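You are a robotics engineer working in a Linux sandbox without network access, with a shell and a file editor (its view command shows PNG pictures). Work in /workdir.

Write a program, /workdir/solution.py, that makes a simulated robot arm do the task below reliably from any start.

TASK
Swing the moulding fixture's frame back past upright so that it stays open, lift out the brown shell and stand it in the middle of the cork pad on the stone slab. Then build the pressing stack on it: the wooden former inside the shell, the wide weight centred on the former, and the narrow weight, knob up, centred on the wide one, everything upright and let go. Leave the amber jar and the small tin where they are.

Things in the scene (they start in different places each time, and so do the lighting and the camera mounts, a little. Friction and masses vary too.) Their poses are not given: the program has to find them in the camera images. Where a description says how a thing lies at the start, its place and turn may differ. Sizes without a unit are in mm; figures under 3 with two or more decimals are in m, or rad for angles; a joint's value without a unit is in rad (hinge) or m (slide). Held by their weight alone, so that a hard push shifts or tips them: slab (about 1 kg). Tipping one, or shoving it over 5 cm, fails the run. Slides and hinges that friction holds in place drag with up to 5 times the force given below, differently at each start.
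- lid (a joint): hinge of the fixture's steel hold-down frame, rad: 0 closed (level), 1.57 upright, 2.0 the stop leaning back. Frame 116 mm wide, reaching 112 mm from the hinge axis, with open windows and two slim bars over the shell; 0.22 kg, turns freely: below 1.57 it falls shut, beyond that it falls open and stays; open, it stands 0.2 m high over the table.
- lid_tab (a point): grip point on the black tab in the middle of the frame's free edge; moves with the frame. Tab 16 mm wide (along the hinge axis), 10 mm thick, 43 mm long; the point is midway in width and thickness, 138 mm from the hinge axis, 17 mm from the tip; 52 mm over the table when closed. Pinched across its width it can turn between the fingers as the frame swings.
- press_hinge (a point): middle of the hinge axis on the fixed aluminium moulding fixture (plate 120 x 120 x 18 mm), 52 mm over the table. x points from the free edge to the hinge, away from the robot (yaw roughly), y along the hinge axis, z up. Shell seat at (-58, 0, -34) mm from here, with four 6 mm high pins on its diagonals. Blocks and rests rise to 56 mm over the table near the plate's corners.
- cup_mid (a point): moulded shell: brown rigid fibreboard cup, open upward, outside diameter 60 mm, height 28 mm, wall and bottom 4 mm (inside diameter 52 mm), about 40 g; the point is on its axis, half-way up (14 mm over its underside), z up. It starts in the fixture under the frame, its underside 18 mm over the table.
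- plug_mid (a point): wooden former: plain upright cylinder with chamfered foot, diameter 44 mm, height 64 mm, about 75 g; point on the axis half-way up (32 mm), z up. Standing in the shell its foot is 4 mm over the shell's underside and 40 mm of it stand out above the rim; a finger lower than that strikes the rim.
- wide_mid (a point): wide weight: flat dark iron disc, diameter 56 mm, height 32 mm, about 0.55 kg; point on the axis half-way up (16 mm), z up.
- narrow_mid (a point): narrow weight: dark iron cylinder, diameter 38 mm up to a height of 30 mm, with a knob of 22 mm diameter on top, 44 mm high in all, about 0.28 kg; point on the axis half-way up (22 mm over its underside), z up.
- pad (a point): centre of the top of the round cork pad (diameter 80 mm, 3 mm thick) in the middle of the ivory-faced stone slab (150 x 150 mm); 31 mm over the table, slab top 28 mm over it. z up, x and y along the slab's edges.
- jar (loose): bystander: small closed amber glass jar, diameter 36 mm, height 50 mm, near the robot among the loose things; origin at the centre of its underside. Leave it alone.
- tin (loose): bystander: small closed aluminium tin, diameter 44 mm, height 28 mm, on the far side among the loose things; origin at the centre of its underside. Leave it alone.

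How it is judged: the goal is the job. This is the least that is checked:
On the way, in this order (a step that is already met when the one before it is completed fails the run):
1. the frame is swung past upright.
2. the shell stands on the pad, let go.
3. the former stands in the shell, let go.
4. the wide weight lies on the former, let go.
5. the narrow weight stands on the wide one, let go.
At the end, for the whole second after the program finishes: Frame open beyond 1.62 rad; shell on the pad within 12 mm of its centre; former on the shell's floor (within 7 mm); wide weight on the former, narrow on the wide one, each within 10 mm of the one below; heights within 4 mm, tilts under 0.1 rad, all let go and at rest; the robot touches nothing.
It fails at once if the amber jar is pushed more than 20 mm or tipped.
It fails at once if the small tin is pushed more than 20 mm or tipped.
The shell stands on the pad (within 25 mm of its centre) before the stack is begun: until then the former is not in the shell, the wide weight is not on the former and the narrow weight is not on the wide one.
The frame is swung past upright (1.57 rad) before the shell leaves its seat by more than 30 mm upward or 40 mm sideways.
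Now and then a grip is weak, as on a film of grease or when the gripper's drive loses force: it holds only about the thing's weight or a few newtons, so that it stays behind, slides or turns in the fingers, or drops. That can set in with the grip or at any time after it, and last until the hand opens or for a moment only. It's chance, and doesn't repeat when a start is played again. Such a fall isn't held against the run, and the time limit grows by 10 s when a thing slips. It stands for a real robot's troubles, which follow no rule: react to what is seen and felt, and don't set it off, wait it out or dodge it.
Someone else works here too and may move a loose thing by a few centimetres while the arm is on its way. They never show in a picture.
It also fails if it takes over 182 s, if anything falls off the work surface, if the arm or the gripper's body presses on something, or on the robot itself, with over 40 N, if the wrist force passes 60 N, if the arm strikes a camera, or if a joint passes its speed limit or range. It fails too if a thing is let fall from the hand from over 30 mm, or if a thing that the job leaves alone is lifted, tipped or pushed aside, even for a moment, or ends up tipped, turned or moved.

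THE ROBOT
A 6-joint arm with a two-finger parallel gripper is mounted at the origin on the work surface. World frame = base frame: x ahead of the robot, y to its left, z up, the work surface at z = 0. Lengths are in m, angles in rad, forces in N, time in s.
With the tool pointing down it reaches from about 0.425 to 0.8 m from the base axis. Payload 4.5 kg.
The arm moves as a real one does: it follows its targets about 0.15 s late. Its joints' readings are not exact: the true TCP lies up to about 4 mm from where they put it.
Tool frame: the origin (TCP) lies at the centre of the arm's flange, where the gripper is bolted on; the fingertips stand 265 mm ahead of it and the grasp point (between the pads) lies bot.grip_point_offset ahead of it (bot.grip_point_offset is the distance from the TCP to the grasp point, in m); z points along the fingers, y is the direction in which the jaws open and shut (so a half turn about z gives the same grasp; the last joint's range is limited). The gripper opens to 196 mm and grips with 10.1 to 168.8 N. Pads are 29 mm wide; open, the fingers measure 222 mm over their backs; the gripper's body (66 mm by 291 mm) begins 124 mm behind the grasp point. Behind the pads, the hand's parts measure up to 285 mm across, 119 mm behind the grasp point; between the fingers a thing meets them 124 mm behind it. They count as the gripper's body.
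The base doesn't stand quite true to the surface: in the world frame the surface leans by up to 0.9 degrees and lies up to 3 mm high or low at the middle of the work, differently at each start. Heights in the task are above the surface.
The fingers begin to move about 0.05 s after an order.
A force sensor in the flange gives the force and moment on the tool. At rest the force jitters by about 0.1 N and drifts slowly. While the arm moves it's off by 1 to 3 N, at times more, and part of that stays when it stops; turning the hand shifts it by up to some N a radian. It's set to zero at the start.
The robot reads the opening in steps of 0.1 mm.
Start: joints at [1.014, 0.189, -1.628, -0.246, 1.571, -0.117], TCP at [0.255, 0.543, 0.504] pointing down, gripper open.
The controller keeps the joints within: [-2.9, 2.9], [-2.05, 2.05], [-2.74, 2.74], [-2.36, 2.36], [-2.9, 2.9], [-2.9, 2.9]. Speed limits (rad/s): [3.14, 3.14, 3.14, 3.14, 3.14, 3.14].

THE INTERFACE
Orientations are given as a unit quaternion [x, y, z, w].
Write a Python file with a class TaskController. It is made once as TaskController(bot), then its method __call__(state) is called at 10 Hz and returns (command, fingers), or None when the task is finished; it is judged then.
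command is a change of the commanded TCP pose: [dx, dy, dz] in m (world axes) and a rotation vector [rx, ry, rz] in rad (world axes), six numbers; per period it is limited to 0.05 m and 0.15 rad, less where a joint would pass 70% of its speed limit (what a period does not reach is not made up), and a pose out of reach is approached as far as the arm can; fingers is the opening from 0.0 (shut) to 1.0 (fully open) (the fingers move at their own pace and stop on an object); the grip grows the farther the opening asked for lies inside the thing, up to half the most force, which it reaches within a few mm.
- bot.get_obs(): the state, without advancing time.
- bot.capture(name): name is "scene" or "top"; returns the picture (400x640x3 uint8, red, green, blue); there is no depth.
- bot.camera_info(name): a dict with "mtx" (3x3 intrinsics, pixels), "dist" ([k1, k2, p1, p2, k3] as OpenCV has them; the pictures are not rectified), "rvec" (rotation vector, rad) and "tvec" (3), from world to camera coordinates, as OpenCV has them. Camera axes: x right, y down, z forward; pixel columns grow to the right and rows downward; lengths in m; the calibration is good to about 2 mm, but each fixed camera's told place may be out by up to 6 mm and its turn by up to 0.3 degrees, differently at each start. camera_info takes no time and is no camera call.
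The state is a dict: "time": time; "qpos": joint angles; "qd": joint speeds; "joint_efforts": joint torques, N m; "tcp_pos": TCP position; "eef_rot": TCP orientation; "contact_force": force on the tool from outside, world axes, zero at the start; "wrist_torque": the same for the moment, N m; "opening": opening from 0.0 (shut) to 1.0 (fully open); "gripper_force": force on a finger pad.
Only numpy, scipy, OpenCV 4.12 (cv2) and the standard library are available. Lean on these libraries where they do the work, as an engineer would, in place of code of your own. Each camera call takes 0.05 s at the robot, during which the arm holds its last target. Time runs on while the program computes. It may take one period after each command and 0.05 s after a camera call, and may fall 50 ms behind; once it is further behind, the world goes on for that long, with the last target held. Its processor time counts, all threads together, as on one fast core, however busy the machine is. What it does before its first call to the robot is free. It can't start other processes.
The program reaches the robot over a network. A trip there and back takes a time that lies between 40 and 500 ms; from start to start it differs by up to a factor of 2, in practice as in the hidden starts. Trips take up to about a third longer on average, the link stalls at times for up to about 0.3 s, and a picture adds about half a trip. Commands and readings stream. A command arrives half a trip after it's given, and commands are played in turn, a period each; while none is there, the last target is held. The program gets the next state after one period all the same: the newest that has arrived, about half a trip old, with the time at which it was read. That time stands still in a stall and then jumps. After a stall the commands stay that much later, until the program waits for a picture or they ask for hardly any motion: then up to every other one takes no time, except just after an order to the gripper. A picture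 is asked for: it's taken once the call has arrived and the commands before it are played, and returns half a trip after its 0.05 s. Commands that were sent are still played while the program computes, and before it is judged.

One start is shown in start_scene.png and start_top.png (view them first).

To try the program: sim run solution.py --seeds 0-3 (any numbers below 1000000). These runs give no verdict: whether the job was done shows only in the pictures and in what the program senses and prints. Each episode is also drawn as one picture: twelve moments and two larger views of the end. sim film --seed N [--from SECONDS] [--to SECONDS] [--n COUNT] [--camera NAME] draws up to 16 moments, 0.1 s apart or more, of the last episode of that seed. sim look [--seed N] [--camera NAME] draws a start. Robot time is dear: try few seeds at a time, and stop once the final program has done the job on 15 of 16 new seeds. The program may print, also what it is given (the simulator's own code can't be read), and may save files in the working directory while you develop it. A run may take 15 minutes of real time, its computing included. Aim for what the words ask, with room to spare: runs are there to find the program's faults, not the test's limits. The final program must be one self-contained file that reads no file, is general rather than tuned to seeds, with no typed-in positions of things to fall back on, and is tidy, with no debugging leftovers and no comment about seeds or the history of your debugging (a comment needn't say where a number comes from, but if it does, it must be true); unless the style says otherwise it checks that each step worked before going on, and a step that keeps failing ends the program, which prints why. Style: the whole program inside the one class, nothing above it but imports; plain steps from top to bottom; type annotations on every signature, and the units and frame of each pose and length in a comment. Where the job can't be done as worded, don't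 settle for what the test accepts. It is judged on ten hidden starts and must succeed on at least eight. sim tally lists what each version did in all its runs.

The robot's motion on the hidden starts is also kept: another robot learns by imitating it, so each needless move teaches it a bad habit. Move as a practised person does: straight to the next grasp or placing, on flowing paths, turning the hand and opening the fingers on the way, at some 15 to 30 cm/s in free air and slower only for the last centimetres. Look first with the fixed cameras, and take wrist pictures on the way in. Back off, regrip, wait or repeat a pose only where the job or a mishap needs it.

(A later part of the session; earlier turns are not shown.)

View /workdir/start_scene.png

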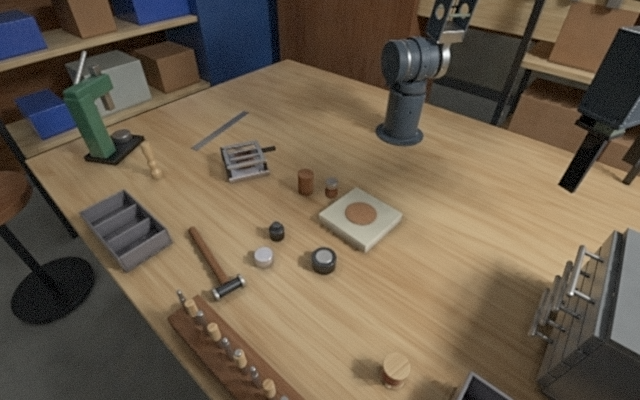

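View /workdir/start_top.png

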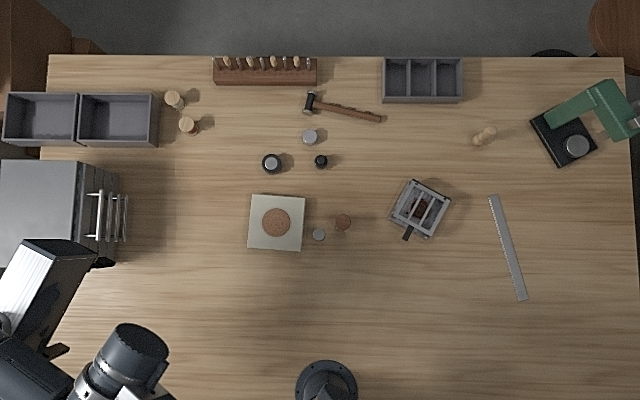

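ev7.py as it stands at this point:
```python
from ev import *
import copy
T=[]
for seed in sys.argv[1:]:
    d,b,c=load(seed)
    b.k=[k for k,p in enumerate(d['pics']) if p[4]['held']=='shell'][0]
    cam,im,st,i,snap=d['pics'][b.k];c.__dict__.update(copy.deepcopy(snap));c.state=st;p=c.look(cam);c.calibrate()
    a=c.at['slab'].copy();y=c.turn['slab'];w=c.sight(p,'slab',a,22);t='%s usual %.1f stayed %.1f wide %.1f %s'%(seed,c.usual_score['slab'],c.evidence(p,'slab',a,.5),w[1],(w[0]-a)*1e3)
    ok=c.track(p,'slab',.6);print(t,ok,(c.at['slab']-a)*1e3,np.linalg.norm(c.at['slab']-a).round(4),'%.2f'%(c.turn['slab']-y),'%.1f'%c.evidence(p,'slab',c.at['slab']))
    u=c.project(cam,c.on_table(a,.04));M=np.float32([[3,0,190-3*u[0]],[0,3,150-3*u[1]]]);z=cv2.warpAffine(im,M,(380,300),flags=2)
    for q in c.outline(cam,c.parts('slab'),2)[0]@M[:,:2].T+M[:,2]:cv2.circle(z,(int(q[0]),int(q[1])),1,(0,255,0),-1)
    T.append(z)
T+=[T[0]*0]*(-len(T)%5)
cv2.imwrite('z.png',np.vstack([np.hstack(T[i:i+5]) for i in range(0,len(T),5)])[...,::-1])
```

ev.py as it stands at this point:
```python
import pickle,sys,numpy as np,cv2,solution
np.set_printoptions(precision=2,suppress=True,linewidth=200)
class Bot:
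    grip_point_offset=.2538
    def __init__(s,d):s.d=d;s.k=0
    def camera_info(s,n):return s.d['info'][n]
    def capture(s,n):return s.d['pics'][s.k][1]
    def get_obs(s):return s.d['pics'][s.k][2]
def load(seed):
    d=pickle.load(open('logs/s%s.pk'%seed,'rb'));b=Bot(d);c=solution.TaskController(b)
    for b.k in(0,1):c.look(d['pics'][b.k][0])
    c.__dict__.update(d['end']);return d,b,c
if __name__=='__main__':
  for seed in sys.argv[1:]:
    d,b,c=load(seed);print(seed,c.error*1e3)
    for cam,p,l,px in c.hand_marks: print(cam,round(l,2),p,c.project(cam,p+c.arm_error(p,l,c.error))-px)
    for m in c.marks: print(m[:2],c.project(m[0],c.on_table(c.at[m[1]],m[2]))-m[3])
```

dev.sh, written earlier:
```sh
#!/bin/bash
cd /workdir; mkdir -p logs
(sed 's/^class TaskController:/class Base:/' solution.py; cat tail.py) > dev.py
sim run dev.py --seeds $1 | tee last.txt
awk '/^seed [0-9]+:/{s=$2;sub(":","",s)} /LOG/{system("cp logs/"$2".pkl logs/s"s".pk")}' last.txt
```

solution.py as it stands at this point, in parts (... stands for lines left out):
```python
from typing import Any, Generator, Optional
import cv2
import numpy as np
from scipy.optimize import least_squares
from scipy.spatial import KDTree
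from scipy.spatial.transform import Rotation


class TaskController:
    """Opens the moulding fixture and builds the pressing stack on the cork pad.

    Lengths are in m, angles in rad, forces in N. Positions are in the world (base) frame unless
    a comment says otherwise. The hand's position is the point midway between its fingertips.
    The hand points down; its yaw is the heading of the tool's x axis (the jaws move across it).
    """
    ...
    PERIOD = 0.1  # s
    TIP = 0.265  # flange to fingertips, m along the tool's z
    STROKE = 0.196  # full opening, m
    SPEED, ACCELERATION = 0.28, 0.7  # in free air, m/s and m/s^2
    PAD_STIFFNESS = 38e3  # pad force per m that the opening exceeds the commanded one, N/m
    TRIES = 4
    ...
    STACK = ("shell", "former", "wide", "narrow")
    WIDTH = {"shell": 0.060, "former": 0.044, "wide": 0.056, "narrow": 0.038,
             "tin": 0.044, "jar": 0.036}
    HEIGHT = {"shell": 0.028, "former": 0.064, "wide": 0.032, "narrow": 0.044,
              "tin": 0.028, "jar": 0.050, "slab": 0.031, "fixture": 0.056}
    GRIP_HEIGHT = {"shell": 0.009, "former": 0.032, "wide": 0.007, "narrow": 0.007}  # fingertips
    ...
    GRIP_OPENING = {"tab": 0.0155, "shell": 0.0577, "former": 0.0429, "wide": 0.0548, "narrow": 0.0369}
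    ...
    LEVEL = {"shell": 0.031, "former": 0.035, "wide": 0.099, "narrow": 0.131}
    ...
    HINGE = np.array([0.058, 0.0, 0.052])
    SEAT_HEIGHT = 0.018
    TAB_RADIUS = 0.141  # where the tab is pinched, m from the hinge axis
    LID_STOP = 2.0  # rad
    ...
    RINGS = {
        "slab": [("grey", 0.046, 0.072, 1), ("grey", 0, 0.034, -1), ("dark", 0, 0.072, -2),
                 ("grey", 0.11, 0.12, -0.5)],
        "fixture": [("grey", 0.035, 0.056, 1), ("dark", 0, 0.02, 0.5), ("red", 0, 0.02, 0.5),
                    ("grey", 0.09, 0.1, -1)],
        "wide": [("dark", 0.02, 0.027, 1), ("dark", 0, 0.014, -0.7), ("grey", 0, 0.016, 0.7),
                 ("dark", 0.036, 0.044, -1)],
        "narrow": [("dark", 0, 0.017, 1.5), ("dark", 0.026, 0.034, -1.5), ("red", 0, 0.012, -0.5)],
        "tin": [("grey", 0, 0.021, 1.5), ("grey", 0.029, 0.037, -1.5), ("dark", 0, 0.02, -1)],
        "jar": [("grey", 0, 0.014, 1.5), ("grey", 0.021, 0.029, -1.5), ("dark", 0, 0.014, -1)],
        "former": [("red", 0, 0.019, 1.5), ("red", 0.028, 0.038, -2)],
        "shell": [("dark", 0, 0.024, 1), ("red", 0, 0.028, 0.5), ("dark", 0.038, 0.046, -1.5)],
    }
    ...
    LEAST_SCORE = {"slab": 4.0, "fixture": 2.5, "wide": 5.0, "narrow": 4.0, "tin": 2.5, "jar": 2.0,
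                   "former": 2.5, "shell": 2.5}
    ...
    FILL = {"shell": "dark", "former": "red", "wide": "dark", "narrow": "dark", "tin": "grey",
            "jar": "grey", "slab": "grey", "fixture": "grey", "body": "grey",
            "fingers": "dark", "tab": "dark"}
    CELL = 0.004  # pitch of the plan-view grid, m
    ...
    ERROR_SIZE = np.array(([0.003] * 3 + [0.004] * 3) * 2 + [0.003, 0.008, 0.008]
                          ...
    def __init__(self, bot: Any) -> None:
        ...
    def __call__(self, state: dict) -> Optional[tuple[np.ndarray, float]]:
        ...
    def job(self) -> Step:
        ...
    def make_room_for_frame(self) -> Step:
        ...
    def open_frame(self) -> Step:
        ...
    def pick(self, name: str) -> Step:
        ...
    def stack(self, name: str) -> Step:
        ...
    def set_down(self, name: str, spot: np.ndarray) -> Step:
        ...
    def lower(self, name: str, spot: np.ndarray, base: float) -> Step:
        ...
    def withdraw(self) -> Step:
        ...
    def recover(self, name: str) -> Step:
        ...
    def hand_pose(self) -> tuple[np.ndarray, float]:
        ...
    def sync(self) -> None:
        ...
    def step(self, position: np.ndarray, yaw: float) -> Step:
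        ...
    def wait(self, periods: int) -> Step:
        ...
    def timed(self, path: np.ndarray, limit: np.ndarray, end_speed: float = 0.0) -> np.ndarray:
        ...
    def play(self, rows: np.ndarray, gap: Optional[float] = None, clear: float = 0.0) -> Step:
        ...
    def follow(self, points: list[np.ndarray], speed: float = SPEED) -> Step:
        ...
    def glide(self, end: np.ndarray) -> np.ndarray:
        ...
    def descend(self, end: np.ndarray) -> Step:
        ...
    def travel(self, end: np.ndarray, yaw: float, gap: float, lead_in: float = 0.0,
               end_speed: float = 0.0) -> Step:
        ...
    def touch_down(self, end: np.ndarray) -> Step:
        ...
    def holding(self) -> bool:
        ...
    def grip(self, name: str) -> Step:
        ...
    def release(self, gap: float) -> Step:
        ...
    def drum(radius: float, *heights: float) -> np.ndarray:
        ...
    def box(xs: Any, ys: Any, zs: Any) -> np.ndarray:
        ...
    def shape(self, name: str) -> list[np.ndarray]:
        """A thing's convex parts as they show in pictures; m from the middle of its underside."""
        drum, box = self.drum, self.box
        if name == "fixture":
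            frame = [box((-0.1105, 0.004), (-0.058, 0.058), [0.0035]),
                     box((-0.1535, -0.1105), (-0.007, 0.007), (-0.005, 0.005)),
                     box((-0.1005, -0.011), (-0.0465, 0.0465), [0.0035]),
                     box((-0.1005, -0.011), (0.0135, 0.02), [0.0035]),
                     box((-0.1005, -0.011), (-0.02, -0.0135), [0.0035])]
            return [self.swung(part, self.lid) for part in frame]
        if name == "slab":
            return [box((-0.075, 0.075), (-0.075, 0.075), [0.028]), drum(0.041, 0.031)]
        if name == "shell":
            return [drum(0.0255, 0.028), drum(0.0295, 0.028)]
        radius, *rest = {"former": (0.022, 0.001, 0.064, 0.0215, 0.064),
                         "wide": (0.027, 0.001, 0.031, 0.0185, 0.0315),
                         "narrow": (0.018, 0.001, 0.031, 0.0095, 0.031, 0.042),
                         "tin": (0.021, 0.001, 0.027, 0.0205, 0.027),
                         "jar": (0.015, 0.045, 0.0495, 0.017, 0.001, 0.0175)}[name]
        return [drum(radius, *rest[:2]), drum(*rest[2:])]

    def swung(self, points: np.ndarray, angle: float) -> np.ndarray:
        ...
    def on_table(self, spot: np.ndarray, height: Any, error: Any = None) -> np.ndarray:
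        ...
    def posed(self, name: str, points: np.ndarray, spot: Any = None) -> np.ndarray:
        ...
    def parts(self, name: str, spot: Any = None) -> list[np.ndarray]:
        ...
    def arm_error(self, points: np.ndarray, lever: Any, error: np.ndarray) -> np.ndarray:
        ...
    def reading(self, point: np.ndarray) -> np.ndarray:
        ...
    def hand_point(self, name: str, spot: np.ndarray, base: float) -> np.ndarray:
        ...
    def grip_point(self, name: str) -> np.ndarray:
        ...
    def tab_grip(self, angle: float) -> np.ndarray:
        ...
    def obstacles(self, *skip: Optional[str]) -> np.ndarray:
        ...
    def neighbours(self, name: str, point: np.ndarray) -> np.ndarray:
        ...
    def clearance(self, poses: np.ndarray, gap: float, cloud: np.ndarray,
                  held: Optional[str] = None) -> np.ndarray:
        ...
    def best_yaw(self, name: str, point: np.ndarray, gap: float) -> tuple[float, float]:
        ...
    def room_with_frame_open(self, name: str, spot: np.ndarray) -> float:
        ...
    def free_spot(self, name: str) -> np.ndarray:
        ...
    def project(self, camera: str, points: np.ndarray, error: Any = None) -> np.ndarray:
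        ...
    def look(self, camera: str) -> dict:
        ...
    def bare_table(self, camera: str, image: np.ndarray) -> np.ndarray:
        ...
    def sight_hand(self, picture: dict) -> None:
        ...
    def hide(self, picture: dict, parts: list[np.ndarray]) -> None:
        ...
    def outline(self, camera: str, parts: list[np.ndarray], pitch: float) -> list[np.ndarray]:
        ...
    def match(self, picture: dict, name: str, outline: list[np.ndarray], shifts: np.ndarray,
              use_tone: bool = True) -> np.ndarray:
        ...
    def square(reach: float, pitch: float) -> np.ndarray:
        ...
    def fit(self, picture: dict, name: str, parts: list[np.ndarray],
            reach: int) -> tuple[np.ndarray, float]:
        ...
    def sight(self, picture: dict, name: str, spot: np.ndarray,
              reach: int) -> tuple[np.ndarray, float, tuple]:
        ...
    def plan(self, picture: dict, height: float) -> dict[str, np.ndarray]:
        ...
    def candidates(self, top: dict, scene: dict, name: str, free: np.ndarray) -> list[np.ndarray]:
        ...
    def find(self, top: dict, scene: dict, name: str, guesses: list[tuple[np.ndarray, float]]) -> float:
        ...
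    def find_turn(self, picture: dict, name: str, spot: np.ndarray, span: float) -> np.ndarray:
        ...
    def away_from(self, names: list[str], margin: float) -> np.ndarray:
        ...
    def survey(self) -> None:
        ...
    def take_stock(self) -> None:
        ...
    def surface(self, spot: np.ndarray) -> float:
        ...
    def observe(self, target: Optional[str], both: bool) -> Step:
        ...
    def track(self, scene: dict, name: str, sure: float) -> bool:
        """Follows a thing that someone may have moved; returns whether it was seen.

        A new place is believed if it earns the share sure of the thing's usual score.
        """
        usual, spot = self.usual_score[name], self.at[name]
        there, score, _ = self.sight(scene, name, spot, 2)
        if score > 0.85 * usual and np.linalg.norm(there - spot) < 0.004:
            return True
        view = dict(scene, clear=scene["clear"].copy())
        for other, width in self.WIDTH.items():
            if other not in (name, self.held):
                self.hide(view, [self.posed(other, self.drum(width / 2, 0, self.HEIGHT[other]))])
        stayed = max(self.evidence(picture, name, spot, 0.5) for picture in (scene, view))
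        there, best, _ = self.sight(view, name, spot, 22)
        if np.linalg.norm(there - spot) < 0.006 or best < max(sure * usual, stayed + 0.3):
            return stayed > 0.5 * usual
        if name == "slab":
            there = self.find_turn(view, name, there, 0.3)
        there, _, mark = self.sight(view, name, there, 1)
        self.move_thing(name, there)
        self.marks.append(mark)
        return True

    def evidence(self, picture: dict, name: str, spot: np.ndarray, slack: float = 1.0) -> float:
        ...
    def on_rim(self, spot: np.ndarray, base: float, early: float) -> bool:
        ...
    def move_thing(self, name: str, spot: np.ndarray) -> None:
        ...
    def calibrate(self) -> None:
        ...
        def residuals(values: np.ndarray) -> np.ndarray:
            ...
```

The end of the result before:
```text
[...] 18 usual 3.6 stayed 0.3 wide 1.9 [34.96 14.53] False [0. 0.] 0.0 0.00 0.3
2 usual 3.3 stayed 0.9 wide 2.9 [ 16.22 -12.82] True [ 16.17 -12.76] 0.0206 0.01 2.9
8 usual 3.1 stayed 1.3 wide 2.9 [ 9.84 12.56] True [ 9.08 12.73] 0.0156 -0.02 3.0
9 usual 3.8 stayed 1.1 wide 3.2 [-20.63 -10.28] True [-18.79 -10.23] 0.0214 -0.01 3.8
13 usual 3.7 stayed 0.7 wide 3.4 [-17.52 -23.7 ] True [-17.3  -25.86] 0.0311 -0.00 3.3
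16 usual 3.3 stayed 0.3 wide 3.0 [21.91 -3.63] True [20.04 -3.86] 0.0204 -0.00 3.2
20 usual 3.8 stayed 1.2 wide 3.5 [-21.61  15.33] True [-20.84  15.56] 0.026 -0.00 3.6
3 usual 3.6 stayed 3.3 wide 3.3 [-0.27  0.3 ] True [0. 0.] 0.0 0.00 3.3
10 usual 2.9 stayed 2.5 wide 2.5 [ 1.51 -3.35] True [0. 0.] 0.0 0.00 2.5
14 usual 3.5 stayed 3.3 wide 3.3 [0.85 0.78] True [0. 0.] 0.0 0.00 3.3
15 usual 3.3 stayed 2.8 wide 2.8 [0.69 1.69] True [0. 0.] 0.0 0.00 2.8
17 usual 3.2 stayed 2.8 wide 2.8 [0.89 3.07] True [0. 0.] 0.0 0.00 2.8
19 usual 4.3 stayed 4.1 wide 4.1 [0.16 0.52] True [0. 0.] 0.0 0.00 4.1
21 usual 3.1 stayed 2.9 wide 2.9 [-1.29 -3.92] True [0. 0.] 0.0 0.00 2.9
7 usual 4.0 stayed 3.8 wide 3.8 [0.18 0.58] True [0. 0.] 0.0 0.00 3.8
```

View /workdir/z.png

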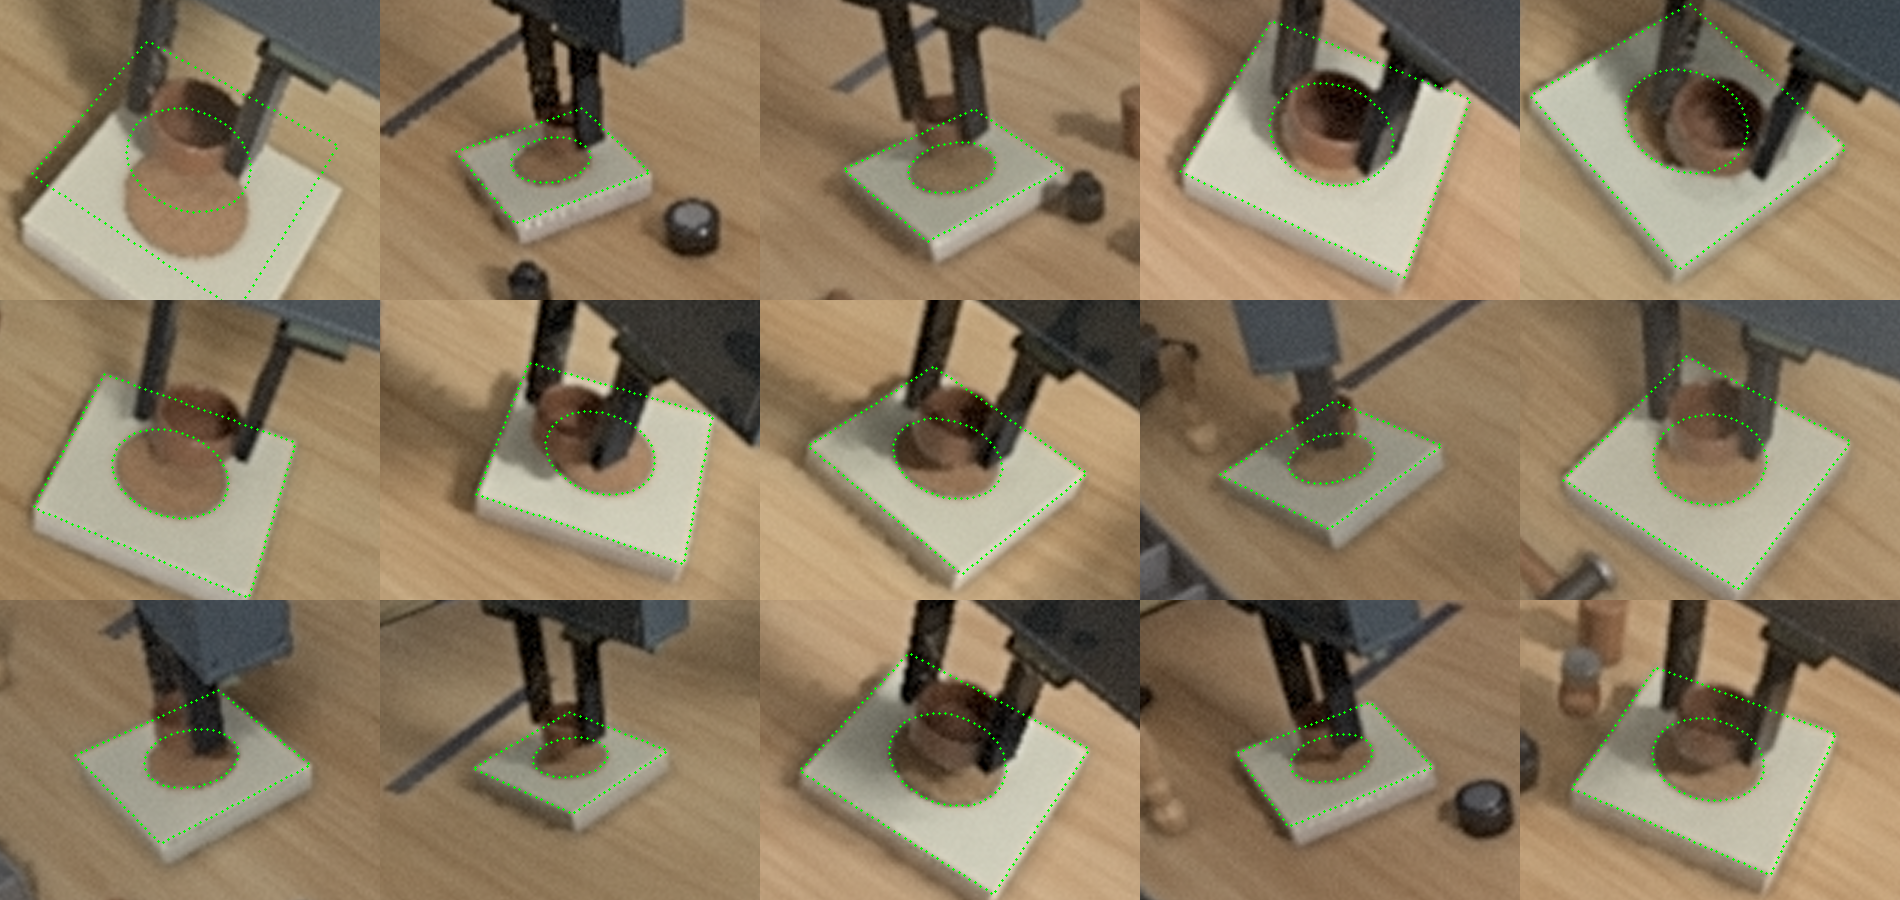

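```bash
cd /workdir; python3 - <<'E'
exec(open('ed.py').read())
rep('''        there, best, _ = self.sight(view, name, spot, 22)
''','''        there = self.sight(view, name, spot, 28 if name == "slab" else 22)[0]
        there, best, mark = self.sight(view, name, there, 3)
''')
rep('''        if name == "slab":
            there = self.find_turn(view, name, there, 0.3)
        there, _, mark = self.sight(view, name, there, 1)
''','')
save()
E
python3 ev7.py 18 2 9 13 10 21; python3 - <<'E'
import pickle,glob,numpy as np
for f in sorted(glob.glob('/workdir/logs/s*.pk')):
    L=pickle.load(open(f,'rb'))['log']
    w=[(round(l[0]['time'],1),round(l[0]['gripper_force'],1)) for l in L if ('stack' in l[4]) and 'release' not in l[4] and l[0]['gripper_force']<.7*min(80,38e3*(l[0]['opening']*.196-l[3]))]
    if w:print(f[-7:],w[:8])
E
cat > drop_tail.py <<'E'

class Logged(TaskController): pass
class TaskController(Logged):
    def __init__(s,bot):
        super().__init__(bot);s._n=0;s._drop=False;s._done=set()
    def __call__(s,st):
        if s._drop:
            if s.held is None:s._drop=False
            else:
                s._k+=1
                if s._k>2:st=dict(st,opening=s.gap/.196,gripper_force=0.)
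        r=super().__call__(st)
        s._n=s._n+1 if s.held in s.STACK else 0
        if s.held in DROP and s.held not in s._done and s._n==DROP[s.held]:
            s._done.add(s.held);s._drop=True;s._k=0;print('inject',s.held,round(st['time'],1),s.goal.round(3))
        if s._drop and r is not None:r=(r[0],r[1]+.004/.196)
        return r
E
cat > drop.sh <<'E'
#!/bin/bash
cd /workdir
(sed 's/^class TaskController:/class Base:/' solution.py; cat tail.py; echo "DROP=$2"; cat drop_tail.py) > drop.py
sim run drop.py --seeds $1 | tee last.txt
awk '/^seed [0-9]+:/{s=$2;sub(":","",s)} /LOG/{system("mv logs/"$2".pkl logs/s"s".pk")}' last.txt
E
chmod +x drop.sh; sed -i 's/"cp logs/"mv logs/' dev.sh; ./drop.sh 22-25 "dict(shell=14,former=10,wide=10,narrow=10)"
```

```text
18 usual 3.6 stayed 0.3 wide 1.9 [34.96 14.53] True [29.78 16.33] 0.034 0.00 3.4
2 usual 3.3 stayed 0.9 wide 2.9 [ 16.22 -12.82] True [ 15.6  -12.71] 0.0201 0.00 2.9
9 usual 3.8 stayed 1.1 wide 3.2 [-20.63 -10.28] True [-18.69 -10.34] 0.0214 0.00 3.8
13 usual 3.7 stayed 0.7 wide 3.4 [-17.52 -23.7 ] True [-17.3  -25.86] 0.0311 0.00 3.3
10 usual 2.9 stayed 2.5 wide 2.5 [ 1.51 -3.35] True [0. 0.] 0.0 0.00 2.5
21 usual 3.1 stayed 2.9 wide 2.9 [-1.29 -3.92] True [0. 0.] 0.0 0.00 2.9
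/s10.pk [(9.0, 31.5), (9.2, 1.8), (9.3, 4.9), (9.4, 1.9), (9.5, 0.0)]
/s12.pk [(10.2, 18.7), (10.3, 3.7), (10.4, 1.0), (10.5, 1.0), (10.6, 0.0)]
/s13.pk [(33.2, 7.7), (33.3, 7.4), (33.4, 6.2), (33.5, 0.0)]
/s15.pk [(23.7, 16.9), (23.9, 0.0)]
/s18.pk [(10.7, 32.8), (25.1, 40.9)]
/s19.pk [(10.6, 32.8)]
/s20.pk [(10.4, 33.9)]
/s21.pk [(8.7, 51.5)]
s/s3.pk [(10.9, 4.8)]
s/s8.pk [(8.7, 29.4)]
seed 22: ran (78.08 s, 1.32 s of it while the program computed)
  peaks (forces smoothed over 0.04 s; joint_speed as a share of its limit): {'wrist_N': 13.63, 'joint_speed': 0.35}
  printed:
    LOG 805247
    inject shell 11.9 [ 0.551 -0.033  0.132]
    12.3 s: the shell slipped out of the fingers
    inject former 29.0 [0.551 0.191 0.119]
    29.4 s: the former slipped out of the fingers
    inject wide 38.0 [0.595 0.093 0.121]
    38.4 s: the wide slipped out of the fingers
    50.1 s: the wide did not seat
    61.6 s: the fingers got no firm hold of the former
    69.1 s: the fingers got no firm hold of the former
    76.7 s: the fingers got no firm hold of the former
    Stopped: the fingers got no firm hold of the former, after 4 tries
seed 23: ran (98.37 s, 1.52 s of it while the program computed)
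  peaks (forces smoothed over 0.04 s; joint_speed as a share of its limit): {'wrist_N': 30.47, 'joint_speed': 0.35}; upsets: ['slab was moved 27 mm at 13.9 s']
  printed:
    LOG 289940
    10.1 s: the shell slipped out of the fingers
    inject shell 13.6 [ 0.481 -0.076  0.127]
    14.0 s: the shell slipped out of the fingers
    inject former 30.9 [ 0.535 -0.203  0.128]
    31.3 s: the former slipped out of the fingers
    inject wide 48.8 [ 0.537 -0.11   0.132]
    49.1 s: the wide slipped out of the fingers
    inject narrow 65.6 [ 0.465 -0.243  0.17 ]
    66.0 s: the narrow slipped out of the fingers
    76.5 s: the fingers got no firm hold of the narrow
    86.7 s: the fingers got no firm hold of the narrow
    97.0 s: the fingers got no firm hold of the narrow
    Stopped: the fingers got no firm hold of the narrow, after 4 tries
seed 24: ran (56.8 s, 1.48 s of it while the program computed)
  peaks (forces smoothed over 0.04 s; joint_speed as a share of its limit): {'wrist_N': 12.84, 'joint_speed': 0.32}; upsets: ['slab was moved 35 mm at 13.4 s']
  printed:
    LOG 893385
    inject shell 11.7 [ 0.465 -0.046  0.133]
    12.1 s: the shell slipped out of the fingers
    inject former 28.8 [0.597 0.076 0.119]
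    29.2 s: the former slipped out of the fingers
    38.3 s: the fingers got no firm hold of the former
    46.8 s: the fingers got no firm hold of the former
    55.5 s: the fingers got no firm hold of the former
    Stopped: the fingers got no firm hold of the former, after 4 tries
seed 25: ran (64.44 s, 1.16 s of it while the program computed)
  peaks (forces smoothed over 0.04 s; joint_speed as a share of its limit): {'wrist_N': 22.33, 'joint_speed': 0.4}
  printed:
    LOG 157805
    inject shell 10.6 [ 0.507 -0.099  0.17 ]
    11.0 s: the shell slipped out of the fingers
    inject former 29.0 [ 0.604 -0.093  0.121]
    29.4 s: the former slipped out of the fingers
    40.4 s: the fingers got no firm hold of the former
    51.7 s: the fingers got no firm hold of the former
    63.1 s: the fingers got no firm hold of the former
    Stopped: the fingers got no firm hold of the former, after 4 tries
seed 22 drawn, picture: /workdir/pics/film_65_22.png
seed 23 drawn, picture: /workdir/pics/film_65_23.png
seed 24 drawn, picture: /workdir/pics/film_65_24.png
seed 25 drawn, picture: /workdir/pics/film_65_25.png
4 run
```

```bash
cd /workdir; cat > ev8.py <<'E'
from ev import *
T=[]
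for seed in sys.argv[1:]:
    d,b,c=load(seed);P=d['pics'];seen=set()
    for k in range(2,len(P)-1):
        if P[k][0]=='top' and P[k+1][0]=='scene' and P[k][3]==P[k+1][3]:
            after=P[k+2][4] if k+2<len(P) else d['end'];n=list(P[k][4]['mishaps'])[-1] if 0 else P[k][4]['trouble']
            print(seed,k,round(P[k][2]['time'],1),n,'stacked',after['stacked'],{m:((after['at'][m]*1e3).round().tolist(),after['base'][m]) for m in c.STACK})
            if 'slipped' in n or 'seat' in n:
                name=[m for m in c.STACK if m in n][0];row=[]
                for j in(k,k+1):
                    u=c.project(P[j][0],c.on_table(after['at'][name],.03));z=cv2.warpAffine(P[j][1],np.float32([[3,0,160-3*u[0]],[0,3,140-3*u[1]]]),(320,280),flags=2)
                    cv2.putText(z,'%s %s'%(seed,name),(4,16),0,.6,(255,255,0),2);row.append(z)
                T.append(np.hstack(row))
T+=[T[0]*0]*(-len(T)%3)
cv2.imwrite('z.png',np.vstack([np.hstack(T[i:i+3]) for i in range(0,len(T),3)])[...,::-1])
E
python3 ev8.py 22 23 24 25
```

View /workdir/z.png

```text
22 4 15.6 the shell slipped out of the fingers stacked 0 {'shell': ([551.0, -15.0], 0.0), 'former': ([530.0, 46.0], 0.0), 'wide': ([607.0, -49.0], 0.0), 'narrow': ([451.0, 16.0], 0.0)}
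22 10 32.2 the former slipped out of the fingers stacked 2 {'shell': ([574.0, 357.0], 0.031), 'former': ([569.0, 352.0], 0.035), 'wide': ([605.0, -49.0], 0.0), 'narrow': ([450.0, 16.0], 0.0)}
22 13 41.3 the wide slipped out of the fingers stacked 2 {'shell': ([573.0, 356.0], 0.031), 'former': ([568.0, 352.0], 0.035), 'wide': ([596.0, 75.0], 0.0), 'narrow': ([449.0, 16.0], 0.0)}
22 17 56.5 the wide did not seat stacked 1 {'shell': ([574.0, 359.0], 0.031), 'former': ([566.0, 354.0], 0.031), 'wide': ([596.0, 226.0], 0.0), 'narrow': ([449.0, 16.0], 0.0)}
22 21 64.2 the fingers got no firm hold of the former stacked 1 {'shell': ([574.0, 359.0], 0.031), 'former': ([567.0, 353.0], 0.035), 'wide': ([597.0, 226.0], 0.0), 'narrow': ([449.0, 16.0], 0.0)}
22 25 71.8 the fingers got no firm hold of the former stacked 1 {'shell': ([574.0, 359.0], 0.031), 'former': ([567.0, 353.0], 0.035), 'wide': ([597.0, 226.0], 0.0), 'narrow': ([449.0, 16.0], 0.0)}
23 4 18.2 the shell slipped out of the fingers stacked 0 {'shell': ([484.0, -61.0], 0.0), 'former': ([604.0, -78.0], 0.0), 'wide': ([577.0, 27.0], 0.0), 'narrow': ([447.0, -136.0], 0.0)}
23 10 35.5 the former slipped out of the fingers stacked 1 {'shell': ([469.0, -317.0], 0.031), 'former': ([540.0, -185.0], 0.0), 'wide': ([577.0, 27.0], 0.0), 'narrow': ([448.0, -136.0], 0.0)}
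23 15 53.1 the wide slipped out of the fingers stacked 2 {'shell': ([470.0, -316.0], 0.031), 'former': ([472.0, -319.0], 0.035), 'wide': ([513.0, -102.0], 0.0), 'narrow': ([449.0, -135.0], 0.0)}
23 20 70.3 the narrow slipped out of the fingers stacked 3 {'shell': ([470.0, -316.0], 0.031), 'former': ([472.0, -319.0], 0.035), 'wide': ([474.0, -322.0], 0.099), 'narrow': ([542.0, -118.0], 0.0)}
23 23 80.5 the fingers got no firm hold of the narrow stacked 3 {'shell': ([470.0, -316.0], 0.031), 'former': ([472.0, -318.0], 0.035), 'wide': ([474.0, -322.0], 0.099), 'narrow': ([545.0, -120.0], 0.0)}
23 26 90.7 the fingers got no firm hold of the narrow stacked 3 {'shell': ([470.0, -315.0], 0.031), 'former': ([472.0, -318.0], 0.035), 'wide': ([473.0, -322.0], 0.099), 'narrow': ([548.0, -120.0], 0.0)}
24 4 15.5 the shell slipped out of the fingers stacked 0 {'shell': ([485.0, -49.0], 0.0), 'former': ([692.0, -35.0], 0.0), 'wide': ([524.0, 43.0], 0.0), 'narrow': ([586.0, -6.0], 0.0)}
24 10 32.2 the former slipped out of the fingers stacked 1 {'shell': ([397.0, 303.0], 0.031), 'former': ([394.0, 300.0], 0.031), 'wide': ([524.0, 43.0], 0.0), 'narrow': ([586.0, -6.0], 0.0)}
24 16 40.7 the fingers got no firm hold of the former stacked 1 {'shell': ([397.0, 302.0], 0.031), 'former': ([394.0, 299.0], 0.031), 'wide': ([524.0, 42.0], 0.0), 'narrow': ([586.0, -6.0], 0.0)}
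24 22 49.2 the fingers got no firm hold of the former stacked 1 {'shell': ([397.0, 301.0], 0.031), 'former': ([394.0, 299.0], 0.031), 'wide': ([523.0, 42.0], 0.0), 'narrow': ([586.0, -7.0], 0.0)}
25 4 15.0 the shell slipped out of the fingers stacked 0 {'shell': ([512.0, -57.0], 0.0), 'former': ([670.0, 46.0], 0.0), 'wide': ([460.0, 39.0], 0.0), 'narrow': ([497.0, -141.0], 0.0)}
25 10 33.5 the former slipped out of the fingers stacked 1 {'shell': ([487.0, -324.0], 0.031), 'former': ([490.0, -319.0], 0.035), 'wide': ([459.0, 37.0], 0.0), 'narrow': ([497.0, -143.0], 0.0)}
25 14 45.0 the fingers got no firm hold of the former stacked 1 {'shell': ([487.0, -324.0], 0.031), 'former': ([490.0, -318.0], 0.035), 'wide': ([459.0, 37.0], 0.0), 'narrow': ([497.0, -143.0], 0.0)}
25 18 56.3 the fingers got no firm hold of the former stacked 1 {'shell': ([486.0, -324.0], 0.031), 'former': ([489.0, -320.0], 0.035), 'wide': ([459.0, 37.0], 0.0), 'narrow': ([497.0, -143.0], 0.0)}
```

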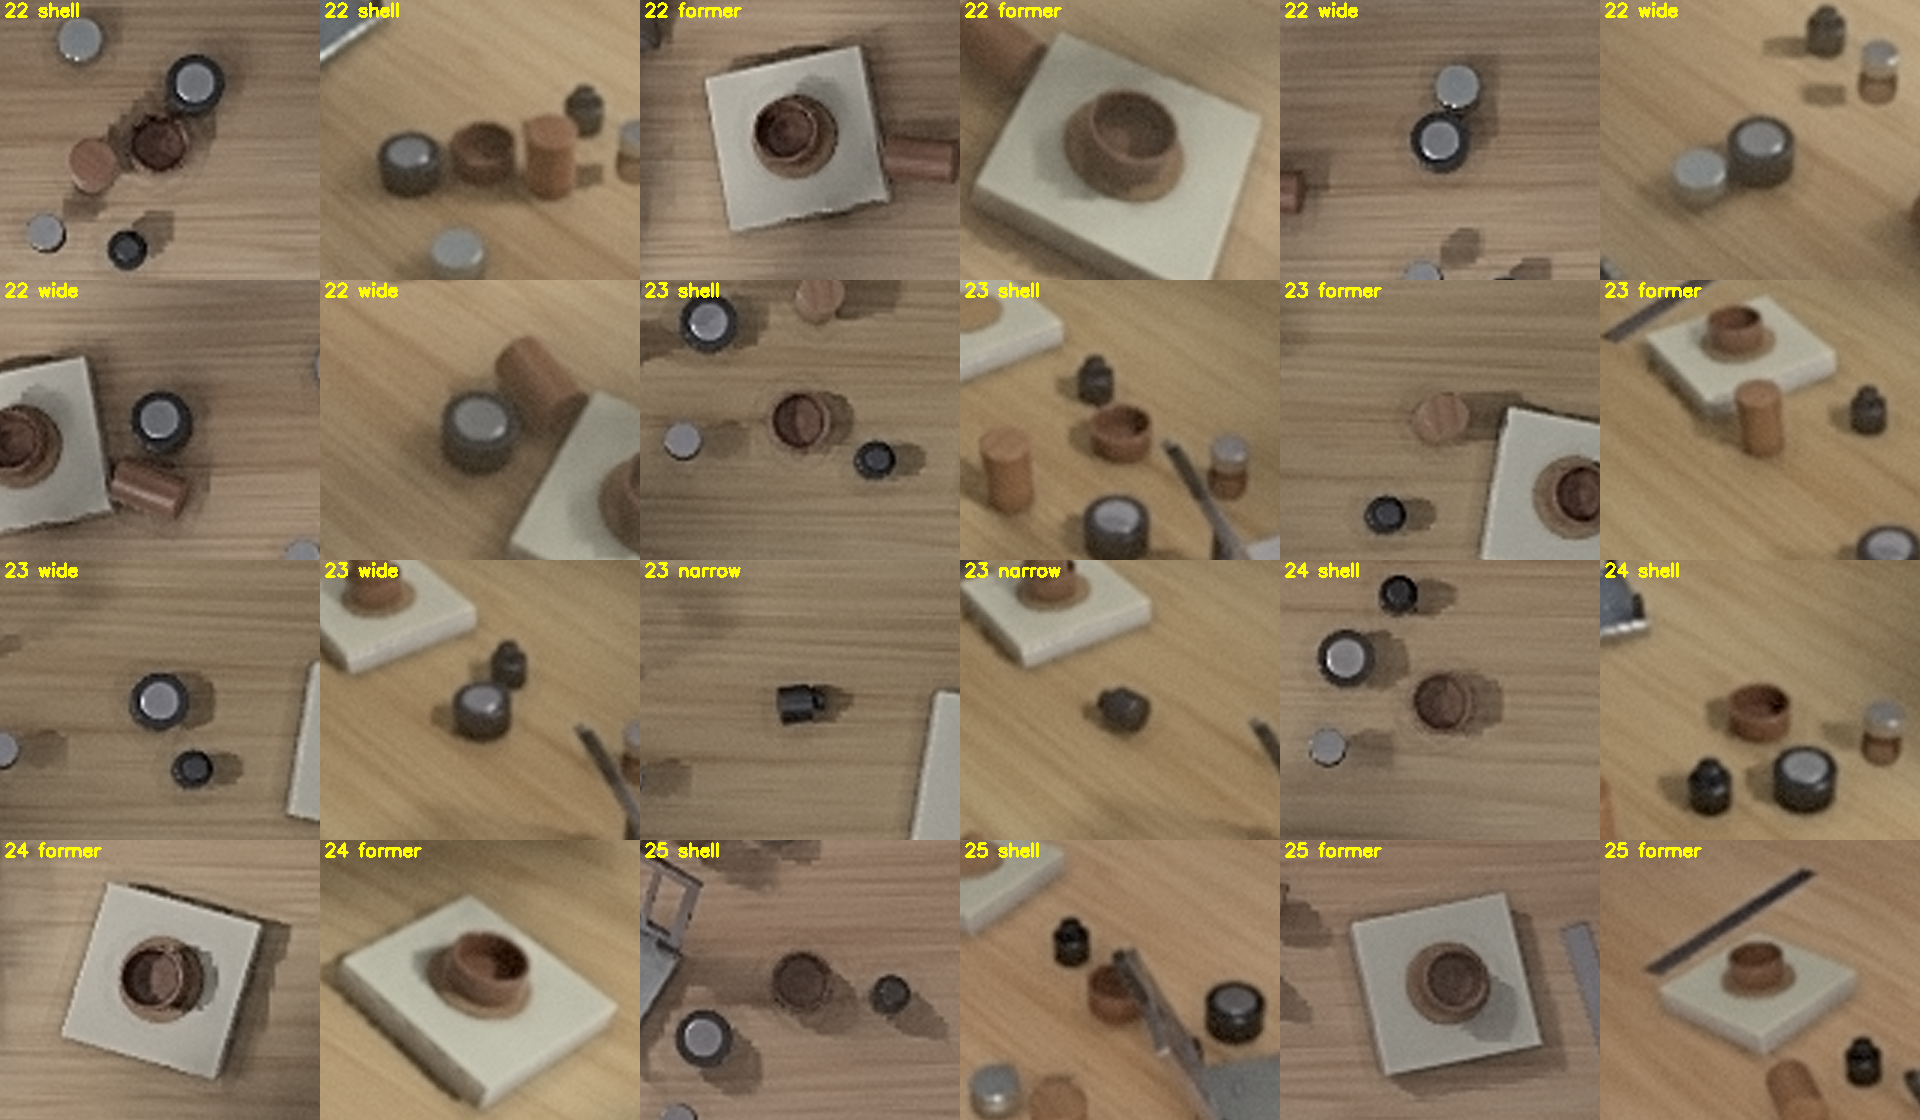

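```bash
cd /workdir; cat > ev9.py <<'E'
from ev import *
import copy
from scipy.spatial.transform import Rotation as R
T=[]
for seed,k,name in [('22',10,'former'),('22',17,'former'),('24',10,'former'),('25',10,'former'),('23',10,'former'),('23',15,'former'),('23',20,'narrow'),('23',23,'narrow'),('23',15,'narrow'),('10',None,'former')]:
    d,b,c=load(seed);P=d['pics']
    if k is None:k=len(P)-2
    c.__dict__.update(copy.deepcopy(P[k][4]));b.k=k;top=c.look('top');b.k=k+1;sc=c.look('scene')
    t='%s %d %s mouth %.1f %.1f'%(seed,k,name,c.evidence(top,'shell',c.at['shell']),c.evidence(sc,'shell',c.at['shell']))
    best=[]
    for s in c.candidates(top,sc,name,c.away_from(['tin','jar','shell'],.012)):
        c.base[name]=c.surface(s);s1,a,_=c.sight(top,name,s,5);up=a+c.sight(sc,name,s1,2)[1]
        L=[];H=c.HEIGHT[name];r=c.WIDTH[name]/2
        sh=[np.vstack([c.drum(.022,.003,.064),c.drum(.019,0)])] if name=='former' else c.shape(name)
        for y in np.arange(0,6.28,.13):
            M=R.from_euler('yz',[np.pi/2,y]);parts=[M.apply(p-[0,0,H/2])+c.on_table(s,c.base[name]+r) for p in sh]
            sft,q=c.fit(top,name,parts,6);J=(c.project('top',c.on_table(s+[[.01,0],[0,.01]],r))-c.project('top',c.on_table(s,r))).T/.01
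            m=np.linalg.solve(J,sft);L.append((q+c.fit(sc,name,[p+[*m,0] for p in parts],1)[1],y,s+m))
        l=max(L,key=lambda x:x[0]);opp=max(x[0] for x in L if np.cos(x[1]-l[1])<-.8)
        best.append((max(up,l[0]),up,l[0],opp,l[1],l[2]))
    best.sort(key=lambda x:-x[0]);print(t,[np.round(x[1:5],1).tolist() for x in best[:3]])
    row=[]
    for j in(k,k+1):
        u=c.project(P[j][0],c.on_table(best[0][5],.02));row.append(cv2.warpAffine(P[j][1],np.float32([[7,0,160-7*u[0]],[0,7,140-7*u[1]]]),(320,280),flags=2))
    T.append(np.hstack(row))
T+=[T[0]*0]*(-len(T)%3)
cv2.imwrite('z.png',np.vstack([np.hstack(T[i:i+3]) for i in range(0,len(T),3)])[...,::-1])
E
python3 ev9.py; sim film --seed 25 --from 29.0 --to 30.1 --n 12 --camera scene
```

View /workdir/z.png

```text
22 10 former mouth 2.8 2.7 [[2.0, 6.2, 6.1, 1.4], [1.7, 5.4, 5.1, 1.4], [1.2, 3.3, 3.3, 4.6]]
22 17 former mouth 2.7 2.6 [[2.3, 6.2, 6.1, 1.2], [1.9, 5.9, 5.7, 1.2], [1.5, 3.3, 3.2, 4.6]]
24 10 former mouth 3.1 3.3 [[2.4, 6.5, 6.4, 5.2], [2.1, 6.5, 6.4, 5.2], [2.7, 3.9, 3.7, 1.3]]
25 10 former mouth 2.5 3.5 [[3.5, 6.8, 6.7, 1.2], [1.3, 3.1, 3.1, 4.7], [1.2, 2.8, 2.7, 1.4]]
23 10 former mouth 2.9 3.0 [[4.8, 4.2, 3.9, 3.9], [2.3, 3.7, 3.7, 4.4], [1.3, 3.5, 3.3, 4.4]]
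23 15 former mouth 1.9 1.2 [[2.4, 3.7, 3.6, 4.4], [1.3, 3.3, 3.3, 4.4], [3.0, 2.3, 2.2, 5.2]]
23 20 narrow mouth 1.4 1.1 [[5.9, 7.0, 6.6, 4.8], [2.8, 3.7, 3.6, 6.1], [2.3, 2.8, 2.7, 4.4]]
23 23 narrow mouth 1.4 1.2 [[5.9, 7.1, 6.7, 4.8], [2.8, 3.7, 3.6, 6.1], [2.3, 2.8, 2.7, 4.4]]
23 15 narrow mouth 1.9 1.2 [[8.1, 6.8, 6.7, 3.9], [2.8, 3.7, 3.6, 6.1], [2.3, 2.8, 2.7, 4.4]]
10 13 former mouth 1.0 0.8 [[1.7, 3.7, 3.5, 1.6], [1.5, 3.3, 2.9, 1.6], [2.0, 3.0, 2.9, 4.6]]
picture: /workdir/pics/part_0_25.png
```

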